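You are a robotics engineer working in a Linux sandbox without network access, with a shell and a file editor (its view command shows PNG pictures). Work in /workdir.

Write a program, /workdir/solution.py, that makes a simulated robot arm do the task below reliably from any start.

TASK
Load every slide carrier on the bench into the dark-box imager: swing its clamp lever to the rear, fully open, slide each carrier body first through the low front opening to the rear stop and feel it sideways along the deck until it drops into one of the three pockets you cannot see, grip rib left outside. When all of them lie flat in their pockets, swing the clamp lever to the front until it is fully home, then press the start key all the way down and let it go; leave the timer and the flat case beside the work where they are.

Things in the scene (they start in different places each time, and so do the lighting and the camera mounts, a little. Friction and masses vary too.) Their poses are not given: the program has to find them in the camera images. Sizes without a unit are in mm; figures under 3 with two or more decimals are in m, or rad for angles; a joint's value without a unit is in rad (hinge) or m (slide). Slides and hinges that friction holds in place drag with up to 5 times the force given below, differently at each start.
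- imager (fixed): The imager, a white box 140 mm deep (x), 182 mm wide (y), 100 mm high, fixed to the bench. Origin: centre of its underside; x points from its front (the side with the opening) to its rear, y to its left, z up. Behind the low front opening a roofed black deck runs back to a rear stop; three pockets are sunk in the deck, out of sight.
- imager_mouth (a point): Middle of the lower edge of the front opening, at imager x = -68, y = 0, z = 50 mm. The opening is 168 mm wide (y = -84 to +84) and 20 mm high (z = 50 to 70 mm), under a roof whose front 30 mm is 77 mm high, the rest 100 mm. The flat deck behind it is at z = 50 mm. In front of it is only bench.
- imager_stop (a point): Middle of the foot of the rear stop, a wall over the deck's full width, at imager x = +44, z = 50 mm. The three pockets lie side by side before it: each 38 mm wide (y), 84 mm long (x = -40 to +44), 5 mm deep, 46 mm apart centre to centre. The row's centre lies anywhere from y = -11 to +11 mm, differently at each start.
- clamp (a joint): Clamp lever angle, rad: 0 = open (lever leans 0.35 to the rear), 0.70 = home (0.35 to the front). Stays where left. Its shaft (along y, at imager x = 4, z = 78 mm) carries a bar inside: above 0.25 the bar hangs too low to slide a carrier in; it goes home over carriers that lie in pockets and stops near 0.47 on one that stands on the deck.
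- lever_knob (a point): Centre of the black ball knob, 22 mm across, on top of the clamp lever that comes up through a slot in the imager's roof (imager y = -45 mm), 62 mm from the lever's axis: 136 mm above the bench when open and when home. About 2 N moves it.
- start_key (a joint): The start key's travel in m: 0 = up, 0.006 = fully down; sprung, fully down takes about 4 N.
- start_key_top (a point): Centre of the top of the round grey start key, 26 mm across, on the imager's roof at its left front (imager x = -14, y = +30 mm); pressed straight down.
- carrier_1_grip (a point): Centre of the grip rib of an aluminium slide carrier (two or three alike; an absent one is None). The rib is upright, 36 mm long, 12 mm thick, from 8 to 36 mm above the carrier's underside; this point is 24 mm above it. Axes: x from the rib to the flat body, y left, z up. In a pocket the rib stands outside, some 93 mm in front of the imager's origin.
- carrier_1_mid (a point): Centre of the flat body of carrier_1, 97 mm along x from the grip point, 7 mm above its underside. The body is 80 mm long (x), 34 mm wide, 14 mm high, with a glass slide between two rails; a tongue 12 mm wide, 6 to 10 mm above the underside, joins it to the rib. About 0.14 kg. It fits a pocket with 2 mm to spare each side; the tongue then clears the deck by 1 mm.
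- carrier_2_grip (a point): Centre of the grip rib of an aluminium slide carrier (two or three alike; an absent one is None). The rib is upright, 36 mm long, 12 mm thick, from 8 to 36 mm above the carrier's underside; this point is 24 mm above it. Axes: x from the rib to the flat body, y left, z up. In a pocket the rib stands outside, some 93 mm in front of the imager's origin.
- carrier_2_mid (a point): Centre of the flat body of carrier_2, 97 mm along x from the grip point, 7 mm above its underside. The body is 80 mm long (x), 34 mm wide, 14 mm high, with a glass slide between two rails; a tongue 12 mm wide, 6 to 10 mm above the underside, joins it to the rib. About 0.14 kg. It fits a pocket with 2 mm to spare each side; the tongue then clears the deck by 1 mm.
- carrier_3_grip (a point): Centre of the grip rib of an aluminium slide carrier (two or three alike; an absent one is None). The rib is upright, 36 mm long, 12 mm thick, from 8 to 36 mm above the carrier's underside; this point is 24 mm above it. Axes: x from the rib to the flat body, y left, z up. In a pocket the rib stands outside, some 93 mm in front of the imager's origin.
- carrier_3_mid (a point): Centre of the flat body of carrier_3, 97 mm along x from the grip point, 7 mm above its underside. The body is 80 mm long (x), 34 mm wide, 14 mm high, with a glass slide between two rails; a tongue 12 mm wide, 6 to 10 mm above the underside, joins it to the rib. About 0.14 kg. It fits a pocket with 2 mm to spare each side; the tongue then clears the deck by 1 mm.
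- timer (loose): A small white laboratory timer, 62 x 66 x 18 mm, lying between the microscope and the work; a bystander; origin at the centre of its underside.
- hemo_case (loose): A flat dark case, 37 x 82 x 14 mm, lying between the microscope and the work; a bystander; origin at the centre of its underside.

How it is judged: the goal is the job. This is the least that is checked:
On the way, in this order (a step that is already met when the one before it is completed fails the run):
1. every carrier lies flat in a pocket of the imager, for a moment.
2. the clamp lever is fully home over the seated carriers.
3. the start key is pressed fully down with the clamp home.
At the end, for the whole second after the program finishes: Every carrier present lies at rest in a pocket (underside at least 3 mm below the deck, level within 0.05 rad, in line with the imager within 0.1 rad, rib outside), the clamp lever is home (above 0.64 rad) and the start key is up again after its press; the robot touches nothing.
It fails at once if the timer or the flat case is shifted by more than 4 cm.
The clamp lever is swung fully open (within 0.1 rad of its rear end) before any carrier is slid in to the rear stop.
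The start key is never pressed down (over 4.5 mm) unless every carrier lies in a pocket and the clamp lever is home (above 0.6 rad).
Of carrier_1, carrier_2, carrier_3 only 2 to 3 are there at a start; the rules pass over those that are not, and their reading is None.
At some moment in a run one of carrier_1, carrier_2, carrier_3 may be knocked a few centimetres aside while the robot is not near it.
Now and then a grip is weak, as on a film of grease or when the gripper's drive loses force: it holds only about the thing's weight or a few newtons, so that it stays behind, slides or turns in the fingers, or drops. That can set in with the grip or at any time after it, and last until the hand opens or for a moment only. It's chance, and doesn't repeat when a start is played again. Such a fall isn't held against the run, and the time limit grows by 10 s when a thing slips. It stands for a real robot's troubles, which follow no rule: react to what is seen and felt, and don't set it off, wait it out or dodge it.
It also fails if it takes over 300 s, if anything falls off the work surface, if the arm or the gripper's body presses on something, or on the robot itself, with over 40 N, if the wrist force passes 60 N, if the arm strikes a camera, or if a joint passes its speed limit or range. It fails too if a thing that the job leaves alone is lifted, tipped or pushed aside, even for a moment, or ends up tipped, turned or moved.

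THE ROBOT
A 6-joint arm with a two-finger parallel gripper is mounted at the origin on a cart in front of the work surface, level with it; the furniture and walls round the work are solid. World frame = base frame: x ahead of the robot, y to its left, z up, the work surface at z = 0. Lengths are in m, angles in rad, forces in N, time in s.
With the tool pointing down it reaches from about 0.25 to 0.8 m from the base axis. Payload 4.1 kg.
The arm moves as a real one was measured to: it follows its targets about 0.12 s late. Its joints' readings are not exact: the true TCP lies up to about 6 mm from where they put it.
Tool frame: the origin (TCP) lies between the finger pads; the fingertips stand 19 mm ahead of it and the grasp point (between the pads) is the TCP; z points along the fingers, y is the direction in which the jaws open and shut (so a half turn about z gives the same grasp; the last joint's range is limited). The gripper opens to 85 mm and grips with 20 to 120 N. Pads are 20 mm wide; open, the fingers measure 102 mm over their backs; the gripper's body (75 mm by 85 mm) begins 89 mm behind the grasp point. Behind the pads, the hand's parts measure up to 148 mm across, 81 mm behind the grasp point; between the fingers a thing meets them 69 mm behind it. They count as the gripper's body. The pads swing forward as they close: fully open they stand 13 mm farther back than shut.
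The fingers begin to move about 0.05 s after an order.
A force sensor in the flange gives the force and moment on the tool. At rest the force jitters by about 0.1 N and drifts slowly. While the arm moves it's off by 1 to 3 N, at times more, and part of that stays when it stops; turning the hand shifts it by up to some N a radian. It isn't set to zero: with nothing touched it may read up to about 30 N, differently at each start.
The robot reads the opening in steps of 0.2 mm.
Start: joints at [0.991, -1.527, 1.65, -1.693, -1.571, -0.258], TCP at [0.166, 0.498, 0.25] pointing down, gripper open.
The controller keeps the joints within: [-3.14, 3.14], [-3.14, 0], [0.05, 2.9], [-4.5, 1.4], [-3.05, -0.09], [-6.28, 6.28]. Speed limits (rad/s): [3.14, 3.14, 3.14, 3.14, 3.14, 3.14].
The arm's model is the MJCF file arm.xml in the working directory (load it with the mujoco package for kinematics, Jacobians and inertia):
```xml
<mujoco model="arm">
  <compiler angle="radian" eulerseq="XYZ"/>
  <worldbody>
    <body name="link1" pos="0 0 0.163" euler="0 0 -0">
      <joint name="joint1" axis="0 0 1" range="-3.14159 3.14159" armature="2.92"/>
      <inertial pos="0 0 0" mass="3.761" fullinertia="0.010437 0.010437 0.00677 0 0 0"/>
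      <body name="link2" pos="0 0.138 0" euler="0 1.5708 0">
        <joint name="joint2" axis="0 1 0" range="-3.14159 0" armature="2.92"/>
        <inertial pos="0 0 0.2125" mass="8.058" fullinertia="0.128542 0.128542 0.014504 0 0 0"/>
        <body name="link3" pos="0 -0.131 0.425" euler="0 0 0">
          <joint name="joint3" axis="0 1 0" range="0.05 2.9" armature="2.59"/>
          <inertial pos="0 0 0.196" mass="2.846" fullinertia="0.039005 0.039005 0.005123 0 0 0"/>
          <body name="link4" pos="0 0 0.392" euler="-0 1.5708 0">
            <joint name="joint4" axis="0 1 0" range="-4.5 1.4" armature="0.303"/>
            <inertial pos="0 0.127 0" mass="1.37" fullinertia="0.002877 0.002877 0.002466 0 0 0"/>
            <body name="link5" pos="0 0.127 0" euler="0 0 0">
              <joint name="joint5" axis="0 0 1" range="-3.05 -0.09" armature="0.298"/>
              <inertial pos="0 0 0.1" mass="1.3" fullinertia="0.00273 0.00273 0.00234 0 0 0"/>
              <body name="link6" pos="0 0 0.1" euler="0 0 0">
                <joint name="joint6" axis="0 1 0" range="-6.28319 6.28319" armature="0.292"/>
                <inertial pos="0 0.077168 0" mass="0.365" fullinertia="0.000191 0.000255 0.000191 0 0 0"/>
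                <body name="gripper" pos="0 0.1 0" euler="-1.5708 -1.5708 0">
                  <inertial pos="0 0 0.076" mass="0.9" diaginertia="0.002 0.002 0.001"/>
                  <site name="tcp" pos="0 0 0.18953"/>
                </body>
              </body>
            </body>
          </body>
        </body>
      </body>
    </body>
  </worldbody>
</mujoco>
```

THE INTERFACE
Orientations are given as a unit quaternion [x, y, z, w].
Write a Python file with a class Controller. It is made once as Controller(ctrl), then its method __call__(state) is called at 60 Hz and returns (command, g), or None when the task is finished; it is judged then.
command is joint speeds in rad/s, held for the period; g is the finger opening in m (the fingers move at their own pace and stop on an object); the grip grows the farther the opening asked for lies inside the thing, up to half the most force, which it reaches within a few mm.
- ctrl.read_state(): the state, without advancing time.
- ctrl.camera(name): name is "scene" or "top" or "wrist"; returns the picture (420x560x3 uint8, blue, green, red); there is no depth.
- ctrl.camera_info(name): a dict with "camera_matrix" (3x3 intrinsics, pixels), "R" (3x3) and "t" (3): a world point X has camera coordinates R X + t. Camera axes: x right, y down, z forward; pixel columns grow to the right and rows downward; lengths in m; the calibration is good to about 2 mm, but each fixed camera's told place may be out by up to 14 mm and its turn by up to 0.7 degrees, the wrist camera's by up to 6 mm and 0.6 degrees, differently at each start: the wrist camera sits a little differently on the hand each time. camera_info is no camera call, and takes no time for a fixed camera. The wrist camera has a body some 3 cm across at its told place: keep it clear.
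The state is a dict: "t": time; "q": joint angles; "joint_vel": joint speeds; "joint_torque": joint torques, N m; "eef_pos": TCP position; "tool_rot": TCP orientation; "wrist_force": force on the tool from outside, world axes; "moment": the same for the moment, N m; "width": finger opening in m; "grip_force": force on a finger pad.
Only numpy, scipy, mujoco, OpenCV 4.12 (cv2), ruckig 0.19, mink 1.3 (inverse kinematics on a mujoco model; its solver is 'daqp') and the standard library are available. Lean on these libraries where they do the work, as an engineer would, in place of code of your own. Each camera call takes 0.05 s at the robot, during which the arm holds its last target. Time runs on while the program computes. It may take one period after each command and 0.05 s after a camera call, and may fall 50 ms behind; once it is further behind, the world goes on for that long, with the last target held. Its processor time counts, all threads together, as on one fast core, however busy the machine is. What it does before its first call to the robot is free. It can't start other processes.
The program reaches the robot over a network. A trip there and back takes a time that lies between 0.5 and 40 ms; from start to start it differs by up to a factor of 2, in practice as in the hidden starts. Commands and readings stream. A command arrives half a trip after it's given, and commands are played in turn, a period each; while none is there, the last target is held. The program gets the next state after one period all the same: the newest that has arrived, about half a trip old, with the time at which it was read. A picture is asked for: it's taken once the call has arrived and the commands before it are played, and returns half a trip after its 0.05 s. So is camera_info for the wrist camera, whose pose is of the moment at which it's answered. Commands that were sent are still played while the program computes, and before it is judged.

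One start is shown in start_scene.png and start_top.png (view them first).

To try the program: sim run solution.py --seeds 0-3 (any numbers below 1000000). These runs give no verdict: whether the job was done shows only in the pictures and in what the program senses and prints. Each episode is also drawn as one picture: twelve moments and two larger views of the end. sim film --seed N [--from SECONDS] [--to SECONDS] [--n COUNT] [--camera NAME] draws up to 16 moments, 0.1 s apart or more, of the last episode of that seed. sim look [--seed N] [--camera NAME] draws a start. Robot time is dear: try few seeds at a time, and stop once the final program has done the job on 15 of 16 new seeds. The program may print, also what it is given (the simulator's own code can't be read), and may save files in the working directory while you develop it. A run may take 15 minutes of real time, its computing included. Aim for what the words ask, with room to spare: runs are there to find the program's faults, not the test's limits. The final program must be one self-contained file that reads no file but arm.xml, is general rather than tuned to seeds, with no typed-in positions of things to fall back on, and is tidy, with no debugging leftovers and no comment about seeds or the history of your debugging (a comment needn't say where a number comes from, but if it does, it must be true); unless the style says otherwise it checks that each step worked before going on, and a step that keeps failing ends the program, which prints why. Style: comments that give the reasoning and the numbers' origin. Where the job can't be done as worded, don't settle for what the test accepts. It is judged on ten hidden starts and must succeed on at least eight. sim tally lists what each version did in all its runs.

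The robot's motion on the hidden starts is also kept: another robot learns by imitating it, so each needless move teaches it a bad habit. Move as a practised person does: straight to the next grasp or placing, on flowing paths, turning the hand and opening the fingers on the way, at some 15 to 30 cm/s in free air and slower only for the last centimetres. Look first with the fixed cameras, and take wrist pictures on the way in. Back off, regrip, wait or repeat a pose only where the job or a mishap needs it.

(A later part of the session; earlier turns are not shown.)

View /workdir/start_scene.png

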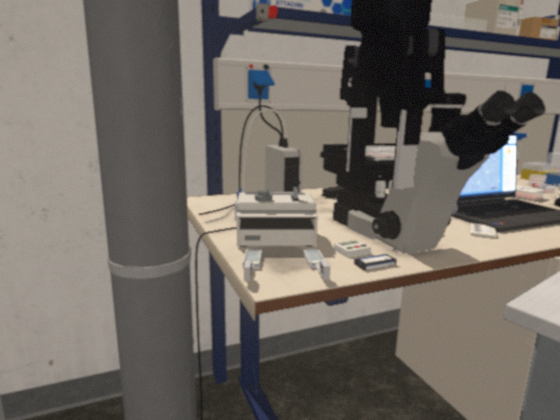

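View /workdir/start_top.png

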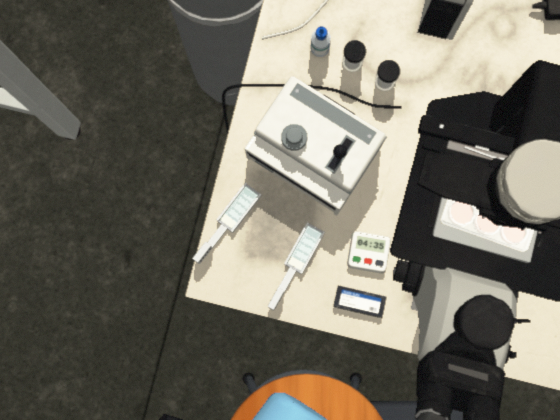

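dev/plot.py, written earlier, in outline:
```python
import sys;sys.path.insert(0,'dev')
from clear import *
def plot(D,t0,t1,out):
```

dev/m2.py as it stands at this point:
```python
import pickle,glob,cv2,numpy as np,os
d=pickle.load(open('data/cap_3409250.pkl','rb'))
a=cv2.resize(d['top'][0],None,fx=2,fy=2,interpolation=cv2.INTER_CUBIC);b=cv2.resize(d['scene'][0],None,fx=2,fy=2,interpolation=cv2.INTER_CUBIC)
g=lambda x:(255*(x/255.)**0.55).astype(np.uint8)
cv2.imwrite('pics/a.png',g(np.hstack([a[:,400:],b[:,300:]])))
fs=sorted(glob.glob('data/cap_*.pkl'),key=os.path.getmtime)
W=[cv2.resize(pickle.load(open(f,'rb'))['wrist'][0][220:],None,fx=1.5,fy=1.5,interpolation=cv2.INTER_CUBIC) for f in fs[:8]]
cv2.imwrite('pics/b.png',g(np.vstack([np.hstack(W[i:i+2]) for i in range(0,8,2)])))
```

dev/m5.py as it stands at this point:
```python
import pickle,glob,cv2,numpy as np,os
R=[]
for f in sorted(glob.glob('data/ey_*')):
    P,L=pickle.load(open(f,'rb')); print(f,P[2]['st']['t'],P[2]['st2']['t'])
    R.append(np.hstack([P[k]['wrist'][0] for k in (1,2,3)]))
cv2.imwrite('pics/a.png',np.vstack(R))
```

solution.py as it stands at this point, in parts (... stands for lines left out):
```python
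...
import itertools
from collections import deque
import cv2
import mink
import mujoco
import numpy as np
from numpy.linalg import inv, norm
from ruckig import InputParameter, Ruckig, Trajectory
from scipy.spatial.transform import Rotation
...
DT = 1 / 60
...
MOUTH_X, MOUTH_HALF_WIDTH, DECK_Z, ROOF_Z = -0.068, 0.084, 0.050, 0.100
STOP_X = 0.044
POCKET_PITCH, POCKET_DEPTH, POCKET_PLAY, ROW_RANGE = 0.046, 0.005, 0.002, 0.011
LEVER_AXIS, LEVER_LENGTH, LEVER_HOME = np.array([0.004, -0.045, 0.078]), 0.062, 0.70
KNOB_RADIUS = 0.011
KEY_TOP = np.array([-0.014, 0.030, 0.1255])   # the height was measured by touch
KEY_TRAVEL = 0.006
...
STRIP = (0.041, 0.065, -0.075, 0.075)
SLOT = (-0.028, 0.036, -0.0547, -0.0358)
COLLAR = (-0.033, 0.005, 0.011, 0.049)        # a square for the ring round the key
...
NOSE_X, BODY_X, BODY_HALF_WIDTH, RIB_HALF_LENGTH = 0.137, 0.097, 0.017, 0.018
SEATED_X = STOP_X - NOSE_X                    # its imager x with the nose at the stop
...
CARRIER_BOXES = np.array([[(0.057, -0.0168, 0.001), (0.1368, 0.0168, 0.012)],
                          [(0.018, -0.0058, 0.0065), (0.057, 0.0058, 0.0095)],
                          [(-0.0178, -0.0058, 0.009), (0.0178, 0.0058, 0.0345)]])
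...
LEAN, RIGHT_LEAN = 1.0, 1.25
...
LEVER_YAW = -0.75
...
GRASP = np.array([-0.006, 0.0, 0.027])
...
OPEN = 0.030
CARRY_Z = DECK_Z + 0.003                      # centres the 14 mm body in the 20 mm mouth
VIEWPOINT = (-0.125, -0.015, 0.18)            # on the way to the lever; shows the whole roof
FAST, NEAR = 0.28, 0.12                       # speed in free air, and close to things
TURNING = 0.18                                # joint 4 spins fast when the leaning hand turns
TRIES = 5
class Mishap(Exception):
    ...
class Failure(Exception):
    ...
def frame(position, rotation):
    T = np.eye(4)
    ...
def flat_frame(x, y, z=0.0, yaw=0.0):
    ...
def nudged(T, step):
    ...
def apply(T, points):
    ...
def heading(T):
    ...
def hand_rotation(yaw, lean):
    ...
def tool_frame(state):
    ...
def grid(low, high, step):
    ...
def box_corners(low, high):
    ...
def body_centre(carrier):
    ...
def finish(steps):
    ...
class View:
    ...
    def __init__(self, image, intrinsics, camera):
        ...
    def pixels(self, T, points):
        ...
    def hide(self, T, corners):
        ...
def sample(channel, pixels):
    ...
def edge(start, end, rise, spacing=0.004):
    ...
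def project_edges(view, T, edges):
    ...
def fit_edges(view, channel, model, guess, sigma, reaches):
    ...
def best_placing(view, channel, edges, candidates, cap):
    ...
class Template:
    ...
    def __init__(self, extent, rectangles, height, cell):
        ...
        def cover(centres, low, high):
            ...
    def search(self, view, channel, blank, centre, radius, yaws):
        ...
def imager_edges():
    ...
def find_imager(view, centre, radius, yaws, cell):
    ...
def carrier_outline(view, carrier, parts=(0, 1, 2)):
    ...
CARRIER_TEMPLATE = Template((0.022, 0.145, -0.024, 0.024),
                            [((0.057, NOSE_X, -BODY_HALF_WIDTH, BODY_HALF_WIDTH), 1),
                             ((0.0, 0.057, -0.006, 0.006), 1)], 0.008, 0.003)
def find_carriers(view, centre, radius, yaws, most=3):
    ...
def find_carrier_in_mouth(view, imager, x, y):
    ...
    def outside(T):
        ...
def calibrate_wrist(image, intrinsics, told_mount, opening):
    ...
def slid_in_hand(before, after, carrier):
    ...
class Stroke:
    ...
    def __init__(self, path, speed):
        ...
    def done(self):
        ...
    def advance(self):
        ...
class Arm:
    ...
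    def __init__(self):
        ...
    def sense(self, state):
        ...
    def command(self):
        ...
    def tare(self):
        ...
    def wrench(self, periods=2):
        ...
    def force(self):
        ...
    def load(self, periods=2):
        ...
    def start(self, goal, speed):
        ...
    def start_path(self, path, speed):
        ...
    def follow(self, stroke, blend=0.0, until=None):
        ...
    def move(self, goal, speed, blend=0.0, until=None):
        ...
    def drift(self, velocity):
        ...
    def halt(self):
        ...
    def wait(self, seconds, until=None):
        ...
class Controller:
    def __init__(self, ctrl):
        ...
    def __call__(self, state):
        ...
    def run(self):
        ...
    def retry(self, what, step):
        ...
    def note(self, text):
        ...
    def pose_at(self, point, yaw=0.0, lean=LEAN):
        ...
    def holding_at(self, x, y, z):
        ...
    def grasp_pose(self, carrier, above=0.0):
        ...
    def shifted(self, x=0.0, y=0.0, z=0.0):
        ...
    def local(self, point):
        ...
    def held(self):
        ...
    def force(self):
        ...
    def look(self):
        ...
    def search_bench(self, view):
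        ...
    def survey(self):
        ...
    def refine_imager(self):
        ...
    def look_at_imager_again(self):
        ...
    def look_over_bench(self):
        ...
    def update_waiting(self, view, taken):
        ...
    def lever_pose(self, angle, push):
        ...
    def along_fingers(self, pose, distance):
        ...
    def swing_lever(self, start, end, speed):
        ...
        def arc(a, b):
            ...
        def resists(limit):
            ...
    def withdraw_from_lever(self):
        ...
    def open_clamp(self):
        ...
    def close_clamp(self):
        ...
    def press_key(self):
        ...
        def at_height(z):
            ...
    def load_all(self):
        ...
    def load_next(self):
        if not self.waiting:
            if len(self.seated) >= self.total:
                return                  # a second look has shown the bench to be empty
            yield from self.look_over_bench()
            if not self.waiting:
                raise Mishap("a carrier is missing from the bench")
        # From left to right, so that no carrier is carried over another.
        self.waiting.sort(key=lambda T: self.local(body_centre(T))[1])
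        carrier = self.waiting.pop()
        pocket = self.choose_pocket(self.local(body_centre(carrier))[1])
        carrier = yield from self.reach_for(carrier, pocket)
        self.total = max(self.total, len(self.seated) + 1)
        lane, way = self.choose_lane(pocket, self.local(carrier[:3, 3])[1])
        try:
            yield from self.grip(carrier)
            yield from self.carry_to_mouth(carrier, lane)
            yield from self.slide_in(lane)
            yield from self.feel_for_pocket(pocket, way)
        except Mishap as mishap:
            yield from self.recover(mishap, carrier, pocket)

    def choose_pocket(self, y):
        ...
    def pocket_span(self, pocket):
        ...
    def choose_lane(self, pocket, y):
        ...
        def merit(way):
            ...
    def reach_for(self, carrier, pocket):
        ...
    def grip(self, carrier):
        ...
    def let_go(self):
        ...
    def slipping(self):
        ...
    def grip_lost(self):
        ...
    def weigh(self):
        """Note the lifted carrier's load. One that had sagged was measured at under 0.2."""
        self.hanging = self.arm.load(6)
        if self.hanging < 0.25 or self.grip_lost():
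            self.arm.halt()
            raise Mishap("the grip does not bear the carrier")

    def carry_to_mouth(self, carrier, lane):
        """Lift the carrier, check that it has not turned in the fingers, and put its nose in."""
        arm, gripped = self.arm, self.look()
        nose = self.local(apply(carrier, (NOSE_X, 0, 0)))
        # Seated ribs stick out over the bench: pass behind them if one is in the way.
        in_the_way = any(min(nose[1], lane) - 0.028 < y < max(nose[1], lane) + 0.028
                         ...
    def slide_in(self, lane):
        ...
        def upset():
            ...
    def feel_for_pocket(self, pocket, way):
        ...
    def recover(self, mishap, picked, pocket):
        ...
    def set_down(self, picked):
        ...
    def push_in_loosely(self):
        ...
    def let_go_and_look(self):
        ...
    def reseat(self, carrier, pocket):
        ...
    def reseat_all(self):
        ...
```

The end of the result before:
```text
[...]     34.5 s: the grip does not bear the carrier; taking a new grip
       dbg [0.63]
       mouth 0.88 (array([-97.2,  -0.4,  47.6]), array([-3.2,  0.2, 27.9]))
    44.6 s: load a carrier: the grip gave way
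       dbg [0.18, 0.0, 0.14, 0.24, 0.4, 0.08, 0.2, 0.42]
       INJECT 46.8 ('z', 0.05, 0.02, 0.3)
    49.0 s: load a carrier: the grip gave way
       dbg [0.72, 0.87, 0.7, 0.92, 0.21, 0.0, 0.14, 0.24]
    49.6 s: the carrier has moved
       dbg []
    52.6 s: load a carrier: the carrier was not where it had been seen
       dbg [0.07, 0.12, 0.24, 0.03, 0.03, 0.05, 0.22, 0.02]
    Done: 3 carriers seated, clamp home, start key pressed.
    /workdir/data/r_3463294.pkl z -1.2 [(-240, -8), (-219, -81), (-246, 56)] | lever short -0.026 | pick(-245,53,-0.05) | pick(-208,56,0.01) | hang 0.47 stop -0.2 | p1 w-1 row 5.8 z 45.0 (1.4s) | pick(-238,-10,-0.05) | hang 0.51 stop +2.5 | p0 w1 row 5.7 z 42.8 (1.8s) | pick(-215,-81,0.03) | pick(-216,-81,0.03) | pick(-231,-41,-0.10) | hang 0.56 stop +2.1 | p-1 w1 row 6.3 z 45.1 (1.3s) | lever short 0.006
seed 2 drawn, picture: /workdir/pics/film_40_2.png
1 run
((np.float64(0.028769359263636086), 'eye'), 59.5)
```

```bash
cd /workdir; python - <<'E'
import sys;sys.path.insert(0,'dev')
from plot import *
D=pickle.load(open('data/r_3463294.pkl','rb')); plot(D,9,41,'pics/b.png'); P=[p for p in D['pics'] if 9.5<p[3]['t']<56 and p[0] not in('carry_to_mouth','grip')]
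sheet([cv2.putText(p[1].copy(),'%s %.1f'%(p[0],p[3]['t']),(5,20),0,.6,(0,255,0)) for p in P],'pics/a.png',4)
E
sim film --seed 2 --from 9.4 --to 20 --n 12 --camera scene
```

View /workdir/pics/a.png

View /workdir/pics/b.png

```text
picture: /workdir/pics/part_2_2.png
```

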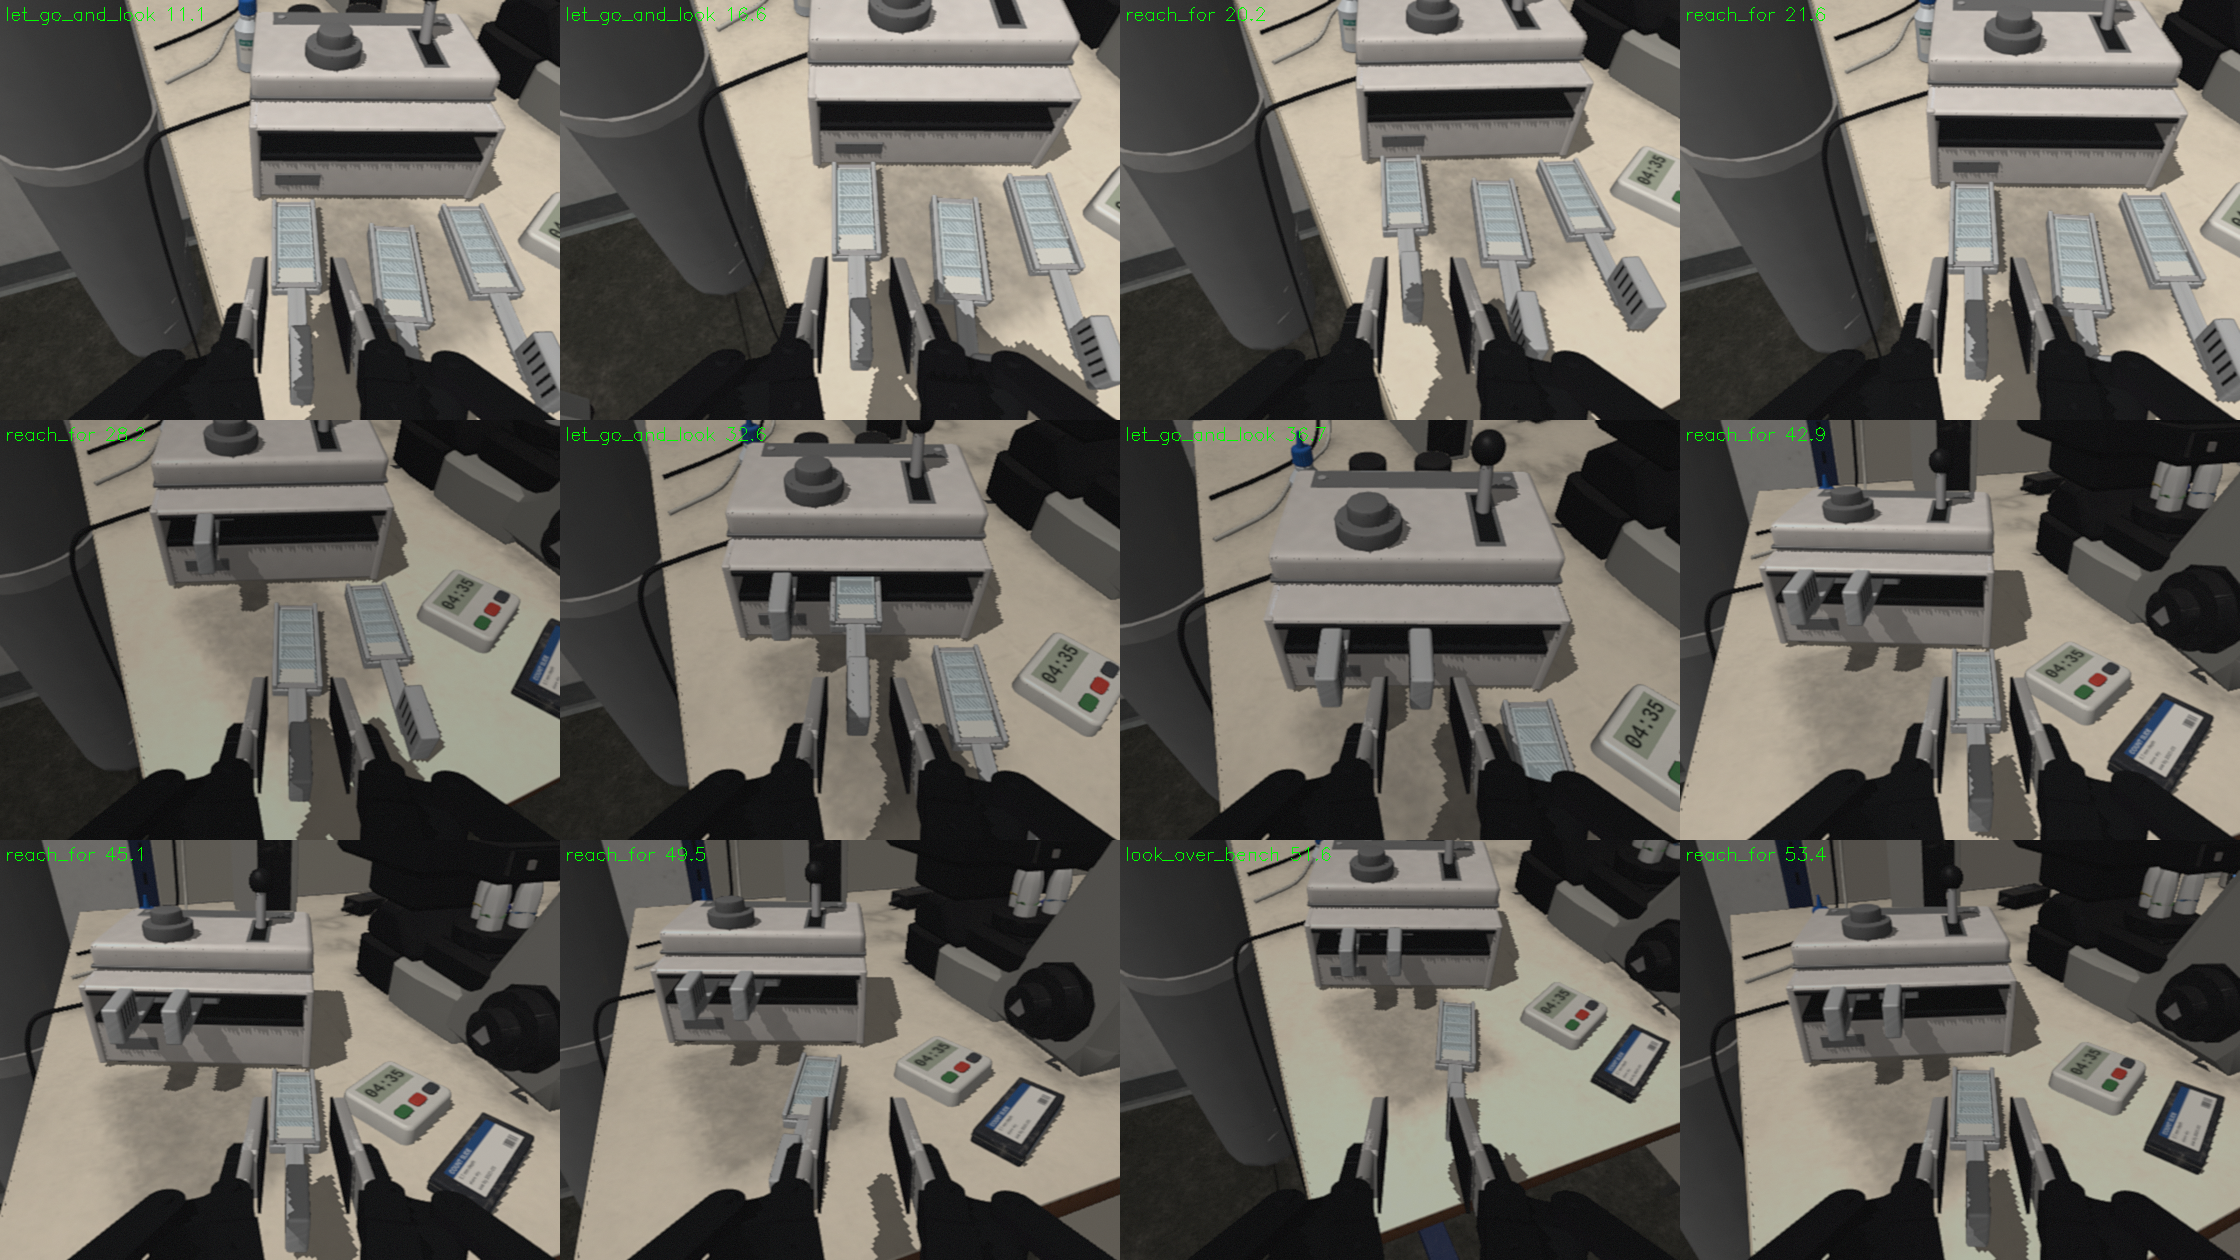

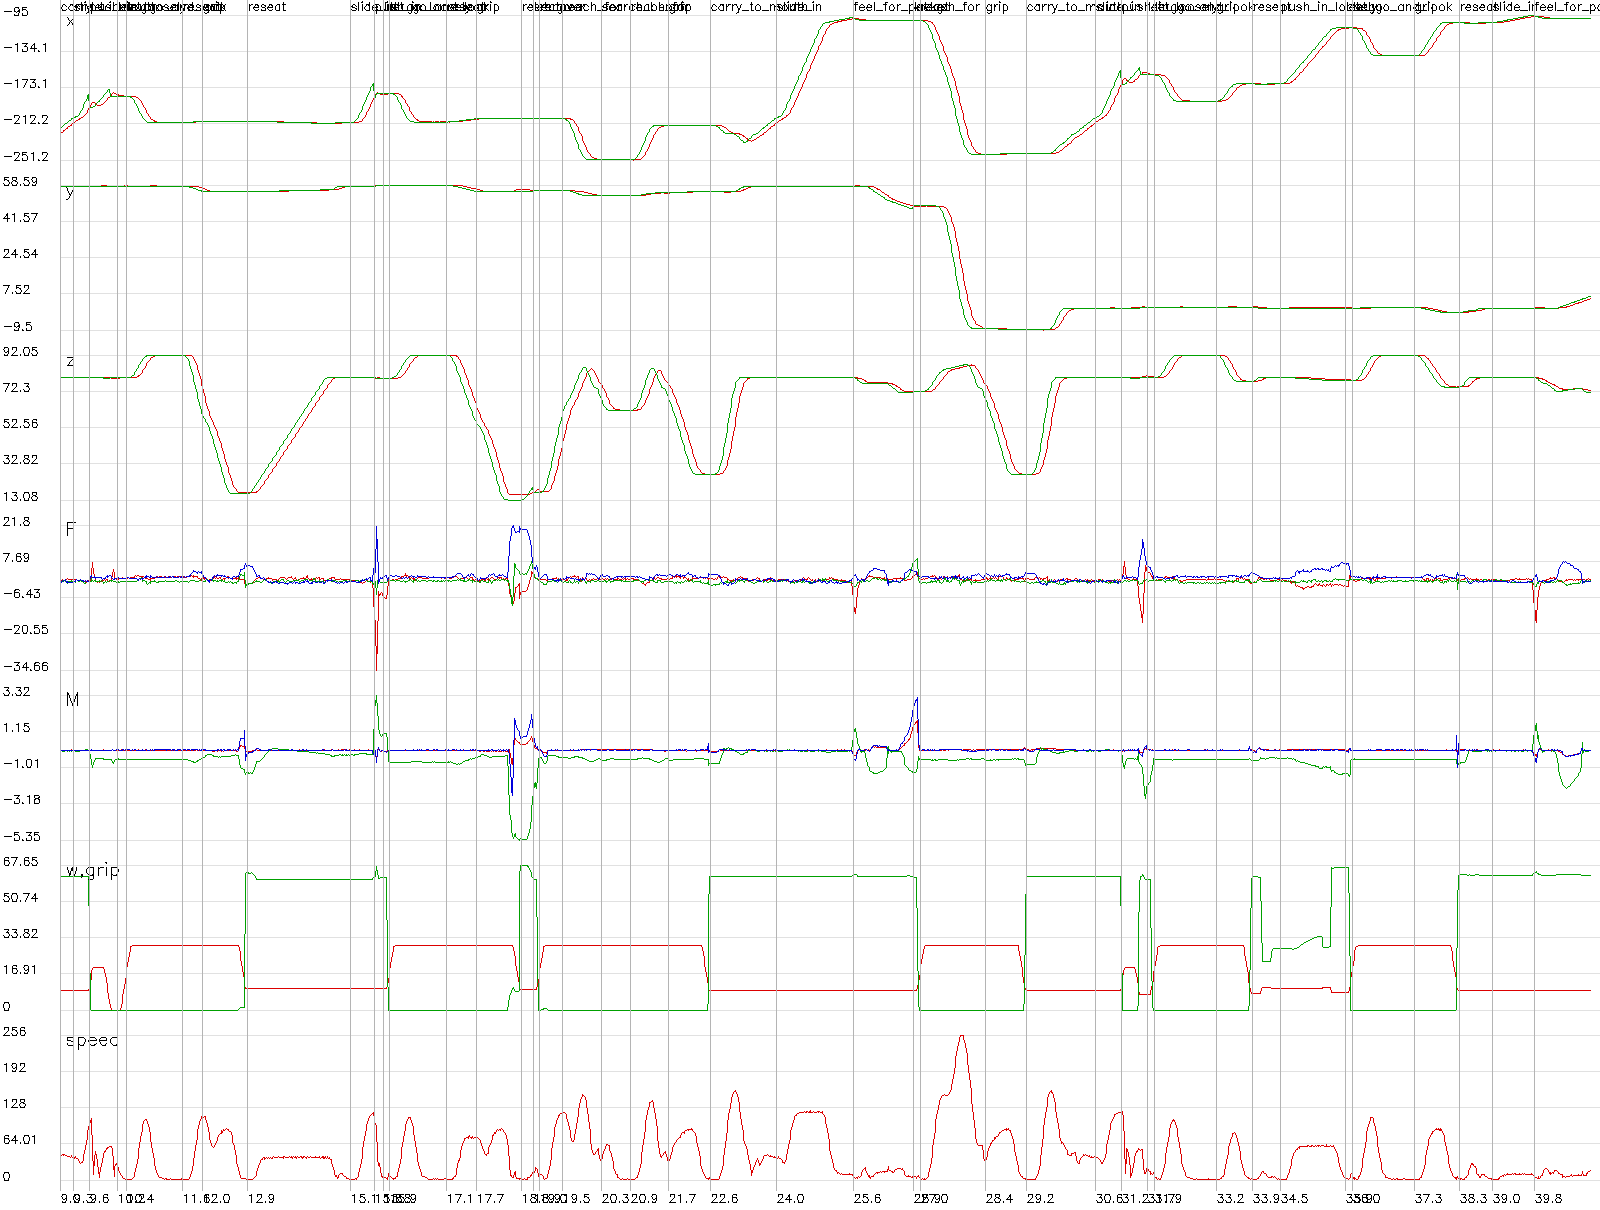

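```bash
cd /workdir; sim film --seed 2 --from 32.5 --to 33.9 --n 2 --camera scene; cat > dev/t16.py <<'E'
import sys;sys.path.insert(0,'.')
from solution import *
import pickle
np.set_printoptions(precision=2,suppress=True,linewidth=200)
D=pickle.load(open('data/r_3463294.pkl','rb')); I=D['I']; pickle.dump(D,open('data/inj1.pkl','wb'))
tag,im,cam,st=[p for p in D['pics'] if abs(p[3]['t']-32.6)<.1][0]; v=View(im,D['K'],cam); tool=inv(cam)@D['H']
for side in(1,-1): v.hide(tool,box_corners((-0.011,side*st['width']/2,-0.05),(0.011,side*(st['width']/2+.009),0.020)))
def outside(T):
    o=carrier_outline(v,T); return o[apply(inv(I)@T,o[:,0])[:,0]<MOUTH_X-.003]
O=[]
for pitch in (0,.06,.12,.18,.24):
    best=max(((*best_placing(v,v.tint,outside(c[5]),c,.04),d) for d in grid(.02,.07,.001) for c in [[I@flat_frame(MOUTH_X,y,DECK_Z)@nudged(np.eye(4),(0,0,0,0,-pitch,0))@flat_frame(d-NOSE_X,0) for y in grid(-.005,.005,.001)]]),key=lambda a:a[0])
    T=best[1]; print(pitch,round(best[0],2),best[2],finish(fit_edges(v,v.tint,outside,T,[1e-3,1e-3,1e-5,1e-5,1e-5,.01],(2,2)))[1])
    big=cv2.resize(im[140:340,250:350],None,fx=4,fy=4,interpolation=cv2.INTER_CUBIC)
    for p in v.pixels(T,outside(T)[:,0]): cv2.circle(big,tuple(((p-[250,140]+.5)*4).astype(int)),1,(0,255,0),-1)
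    O.append(big)
cv2.imwrite('pics/a.png',np.hstack(O))
E
python dev/t16.py
```

View /workdir/pics/a.png

View /workdir/pics/part_3_2.png

```text
picture: /workdir/pics/part_3_2.png
0 2.8 0.04100000000000002 0.5555555555555556
0.06 2.89 0.045000000000000026 0.6891891891891891
0.12 2.95 0.04800000000000003 0.6266666666666667
0.18 2.92 0.05100000000000003 0.44594594594594594
0.24 2.83 0.05300000000000003 0.45454545454545453
```

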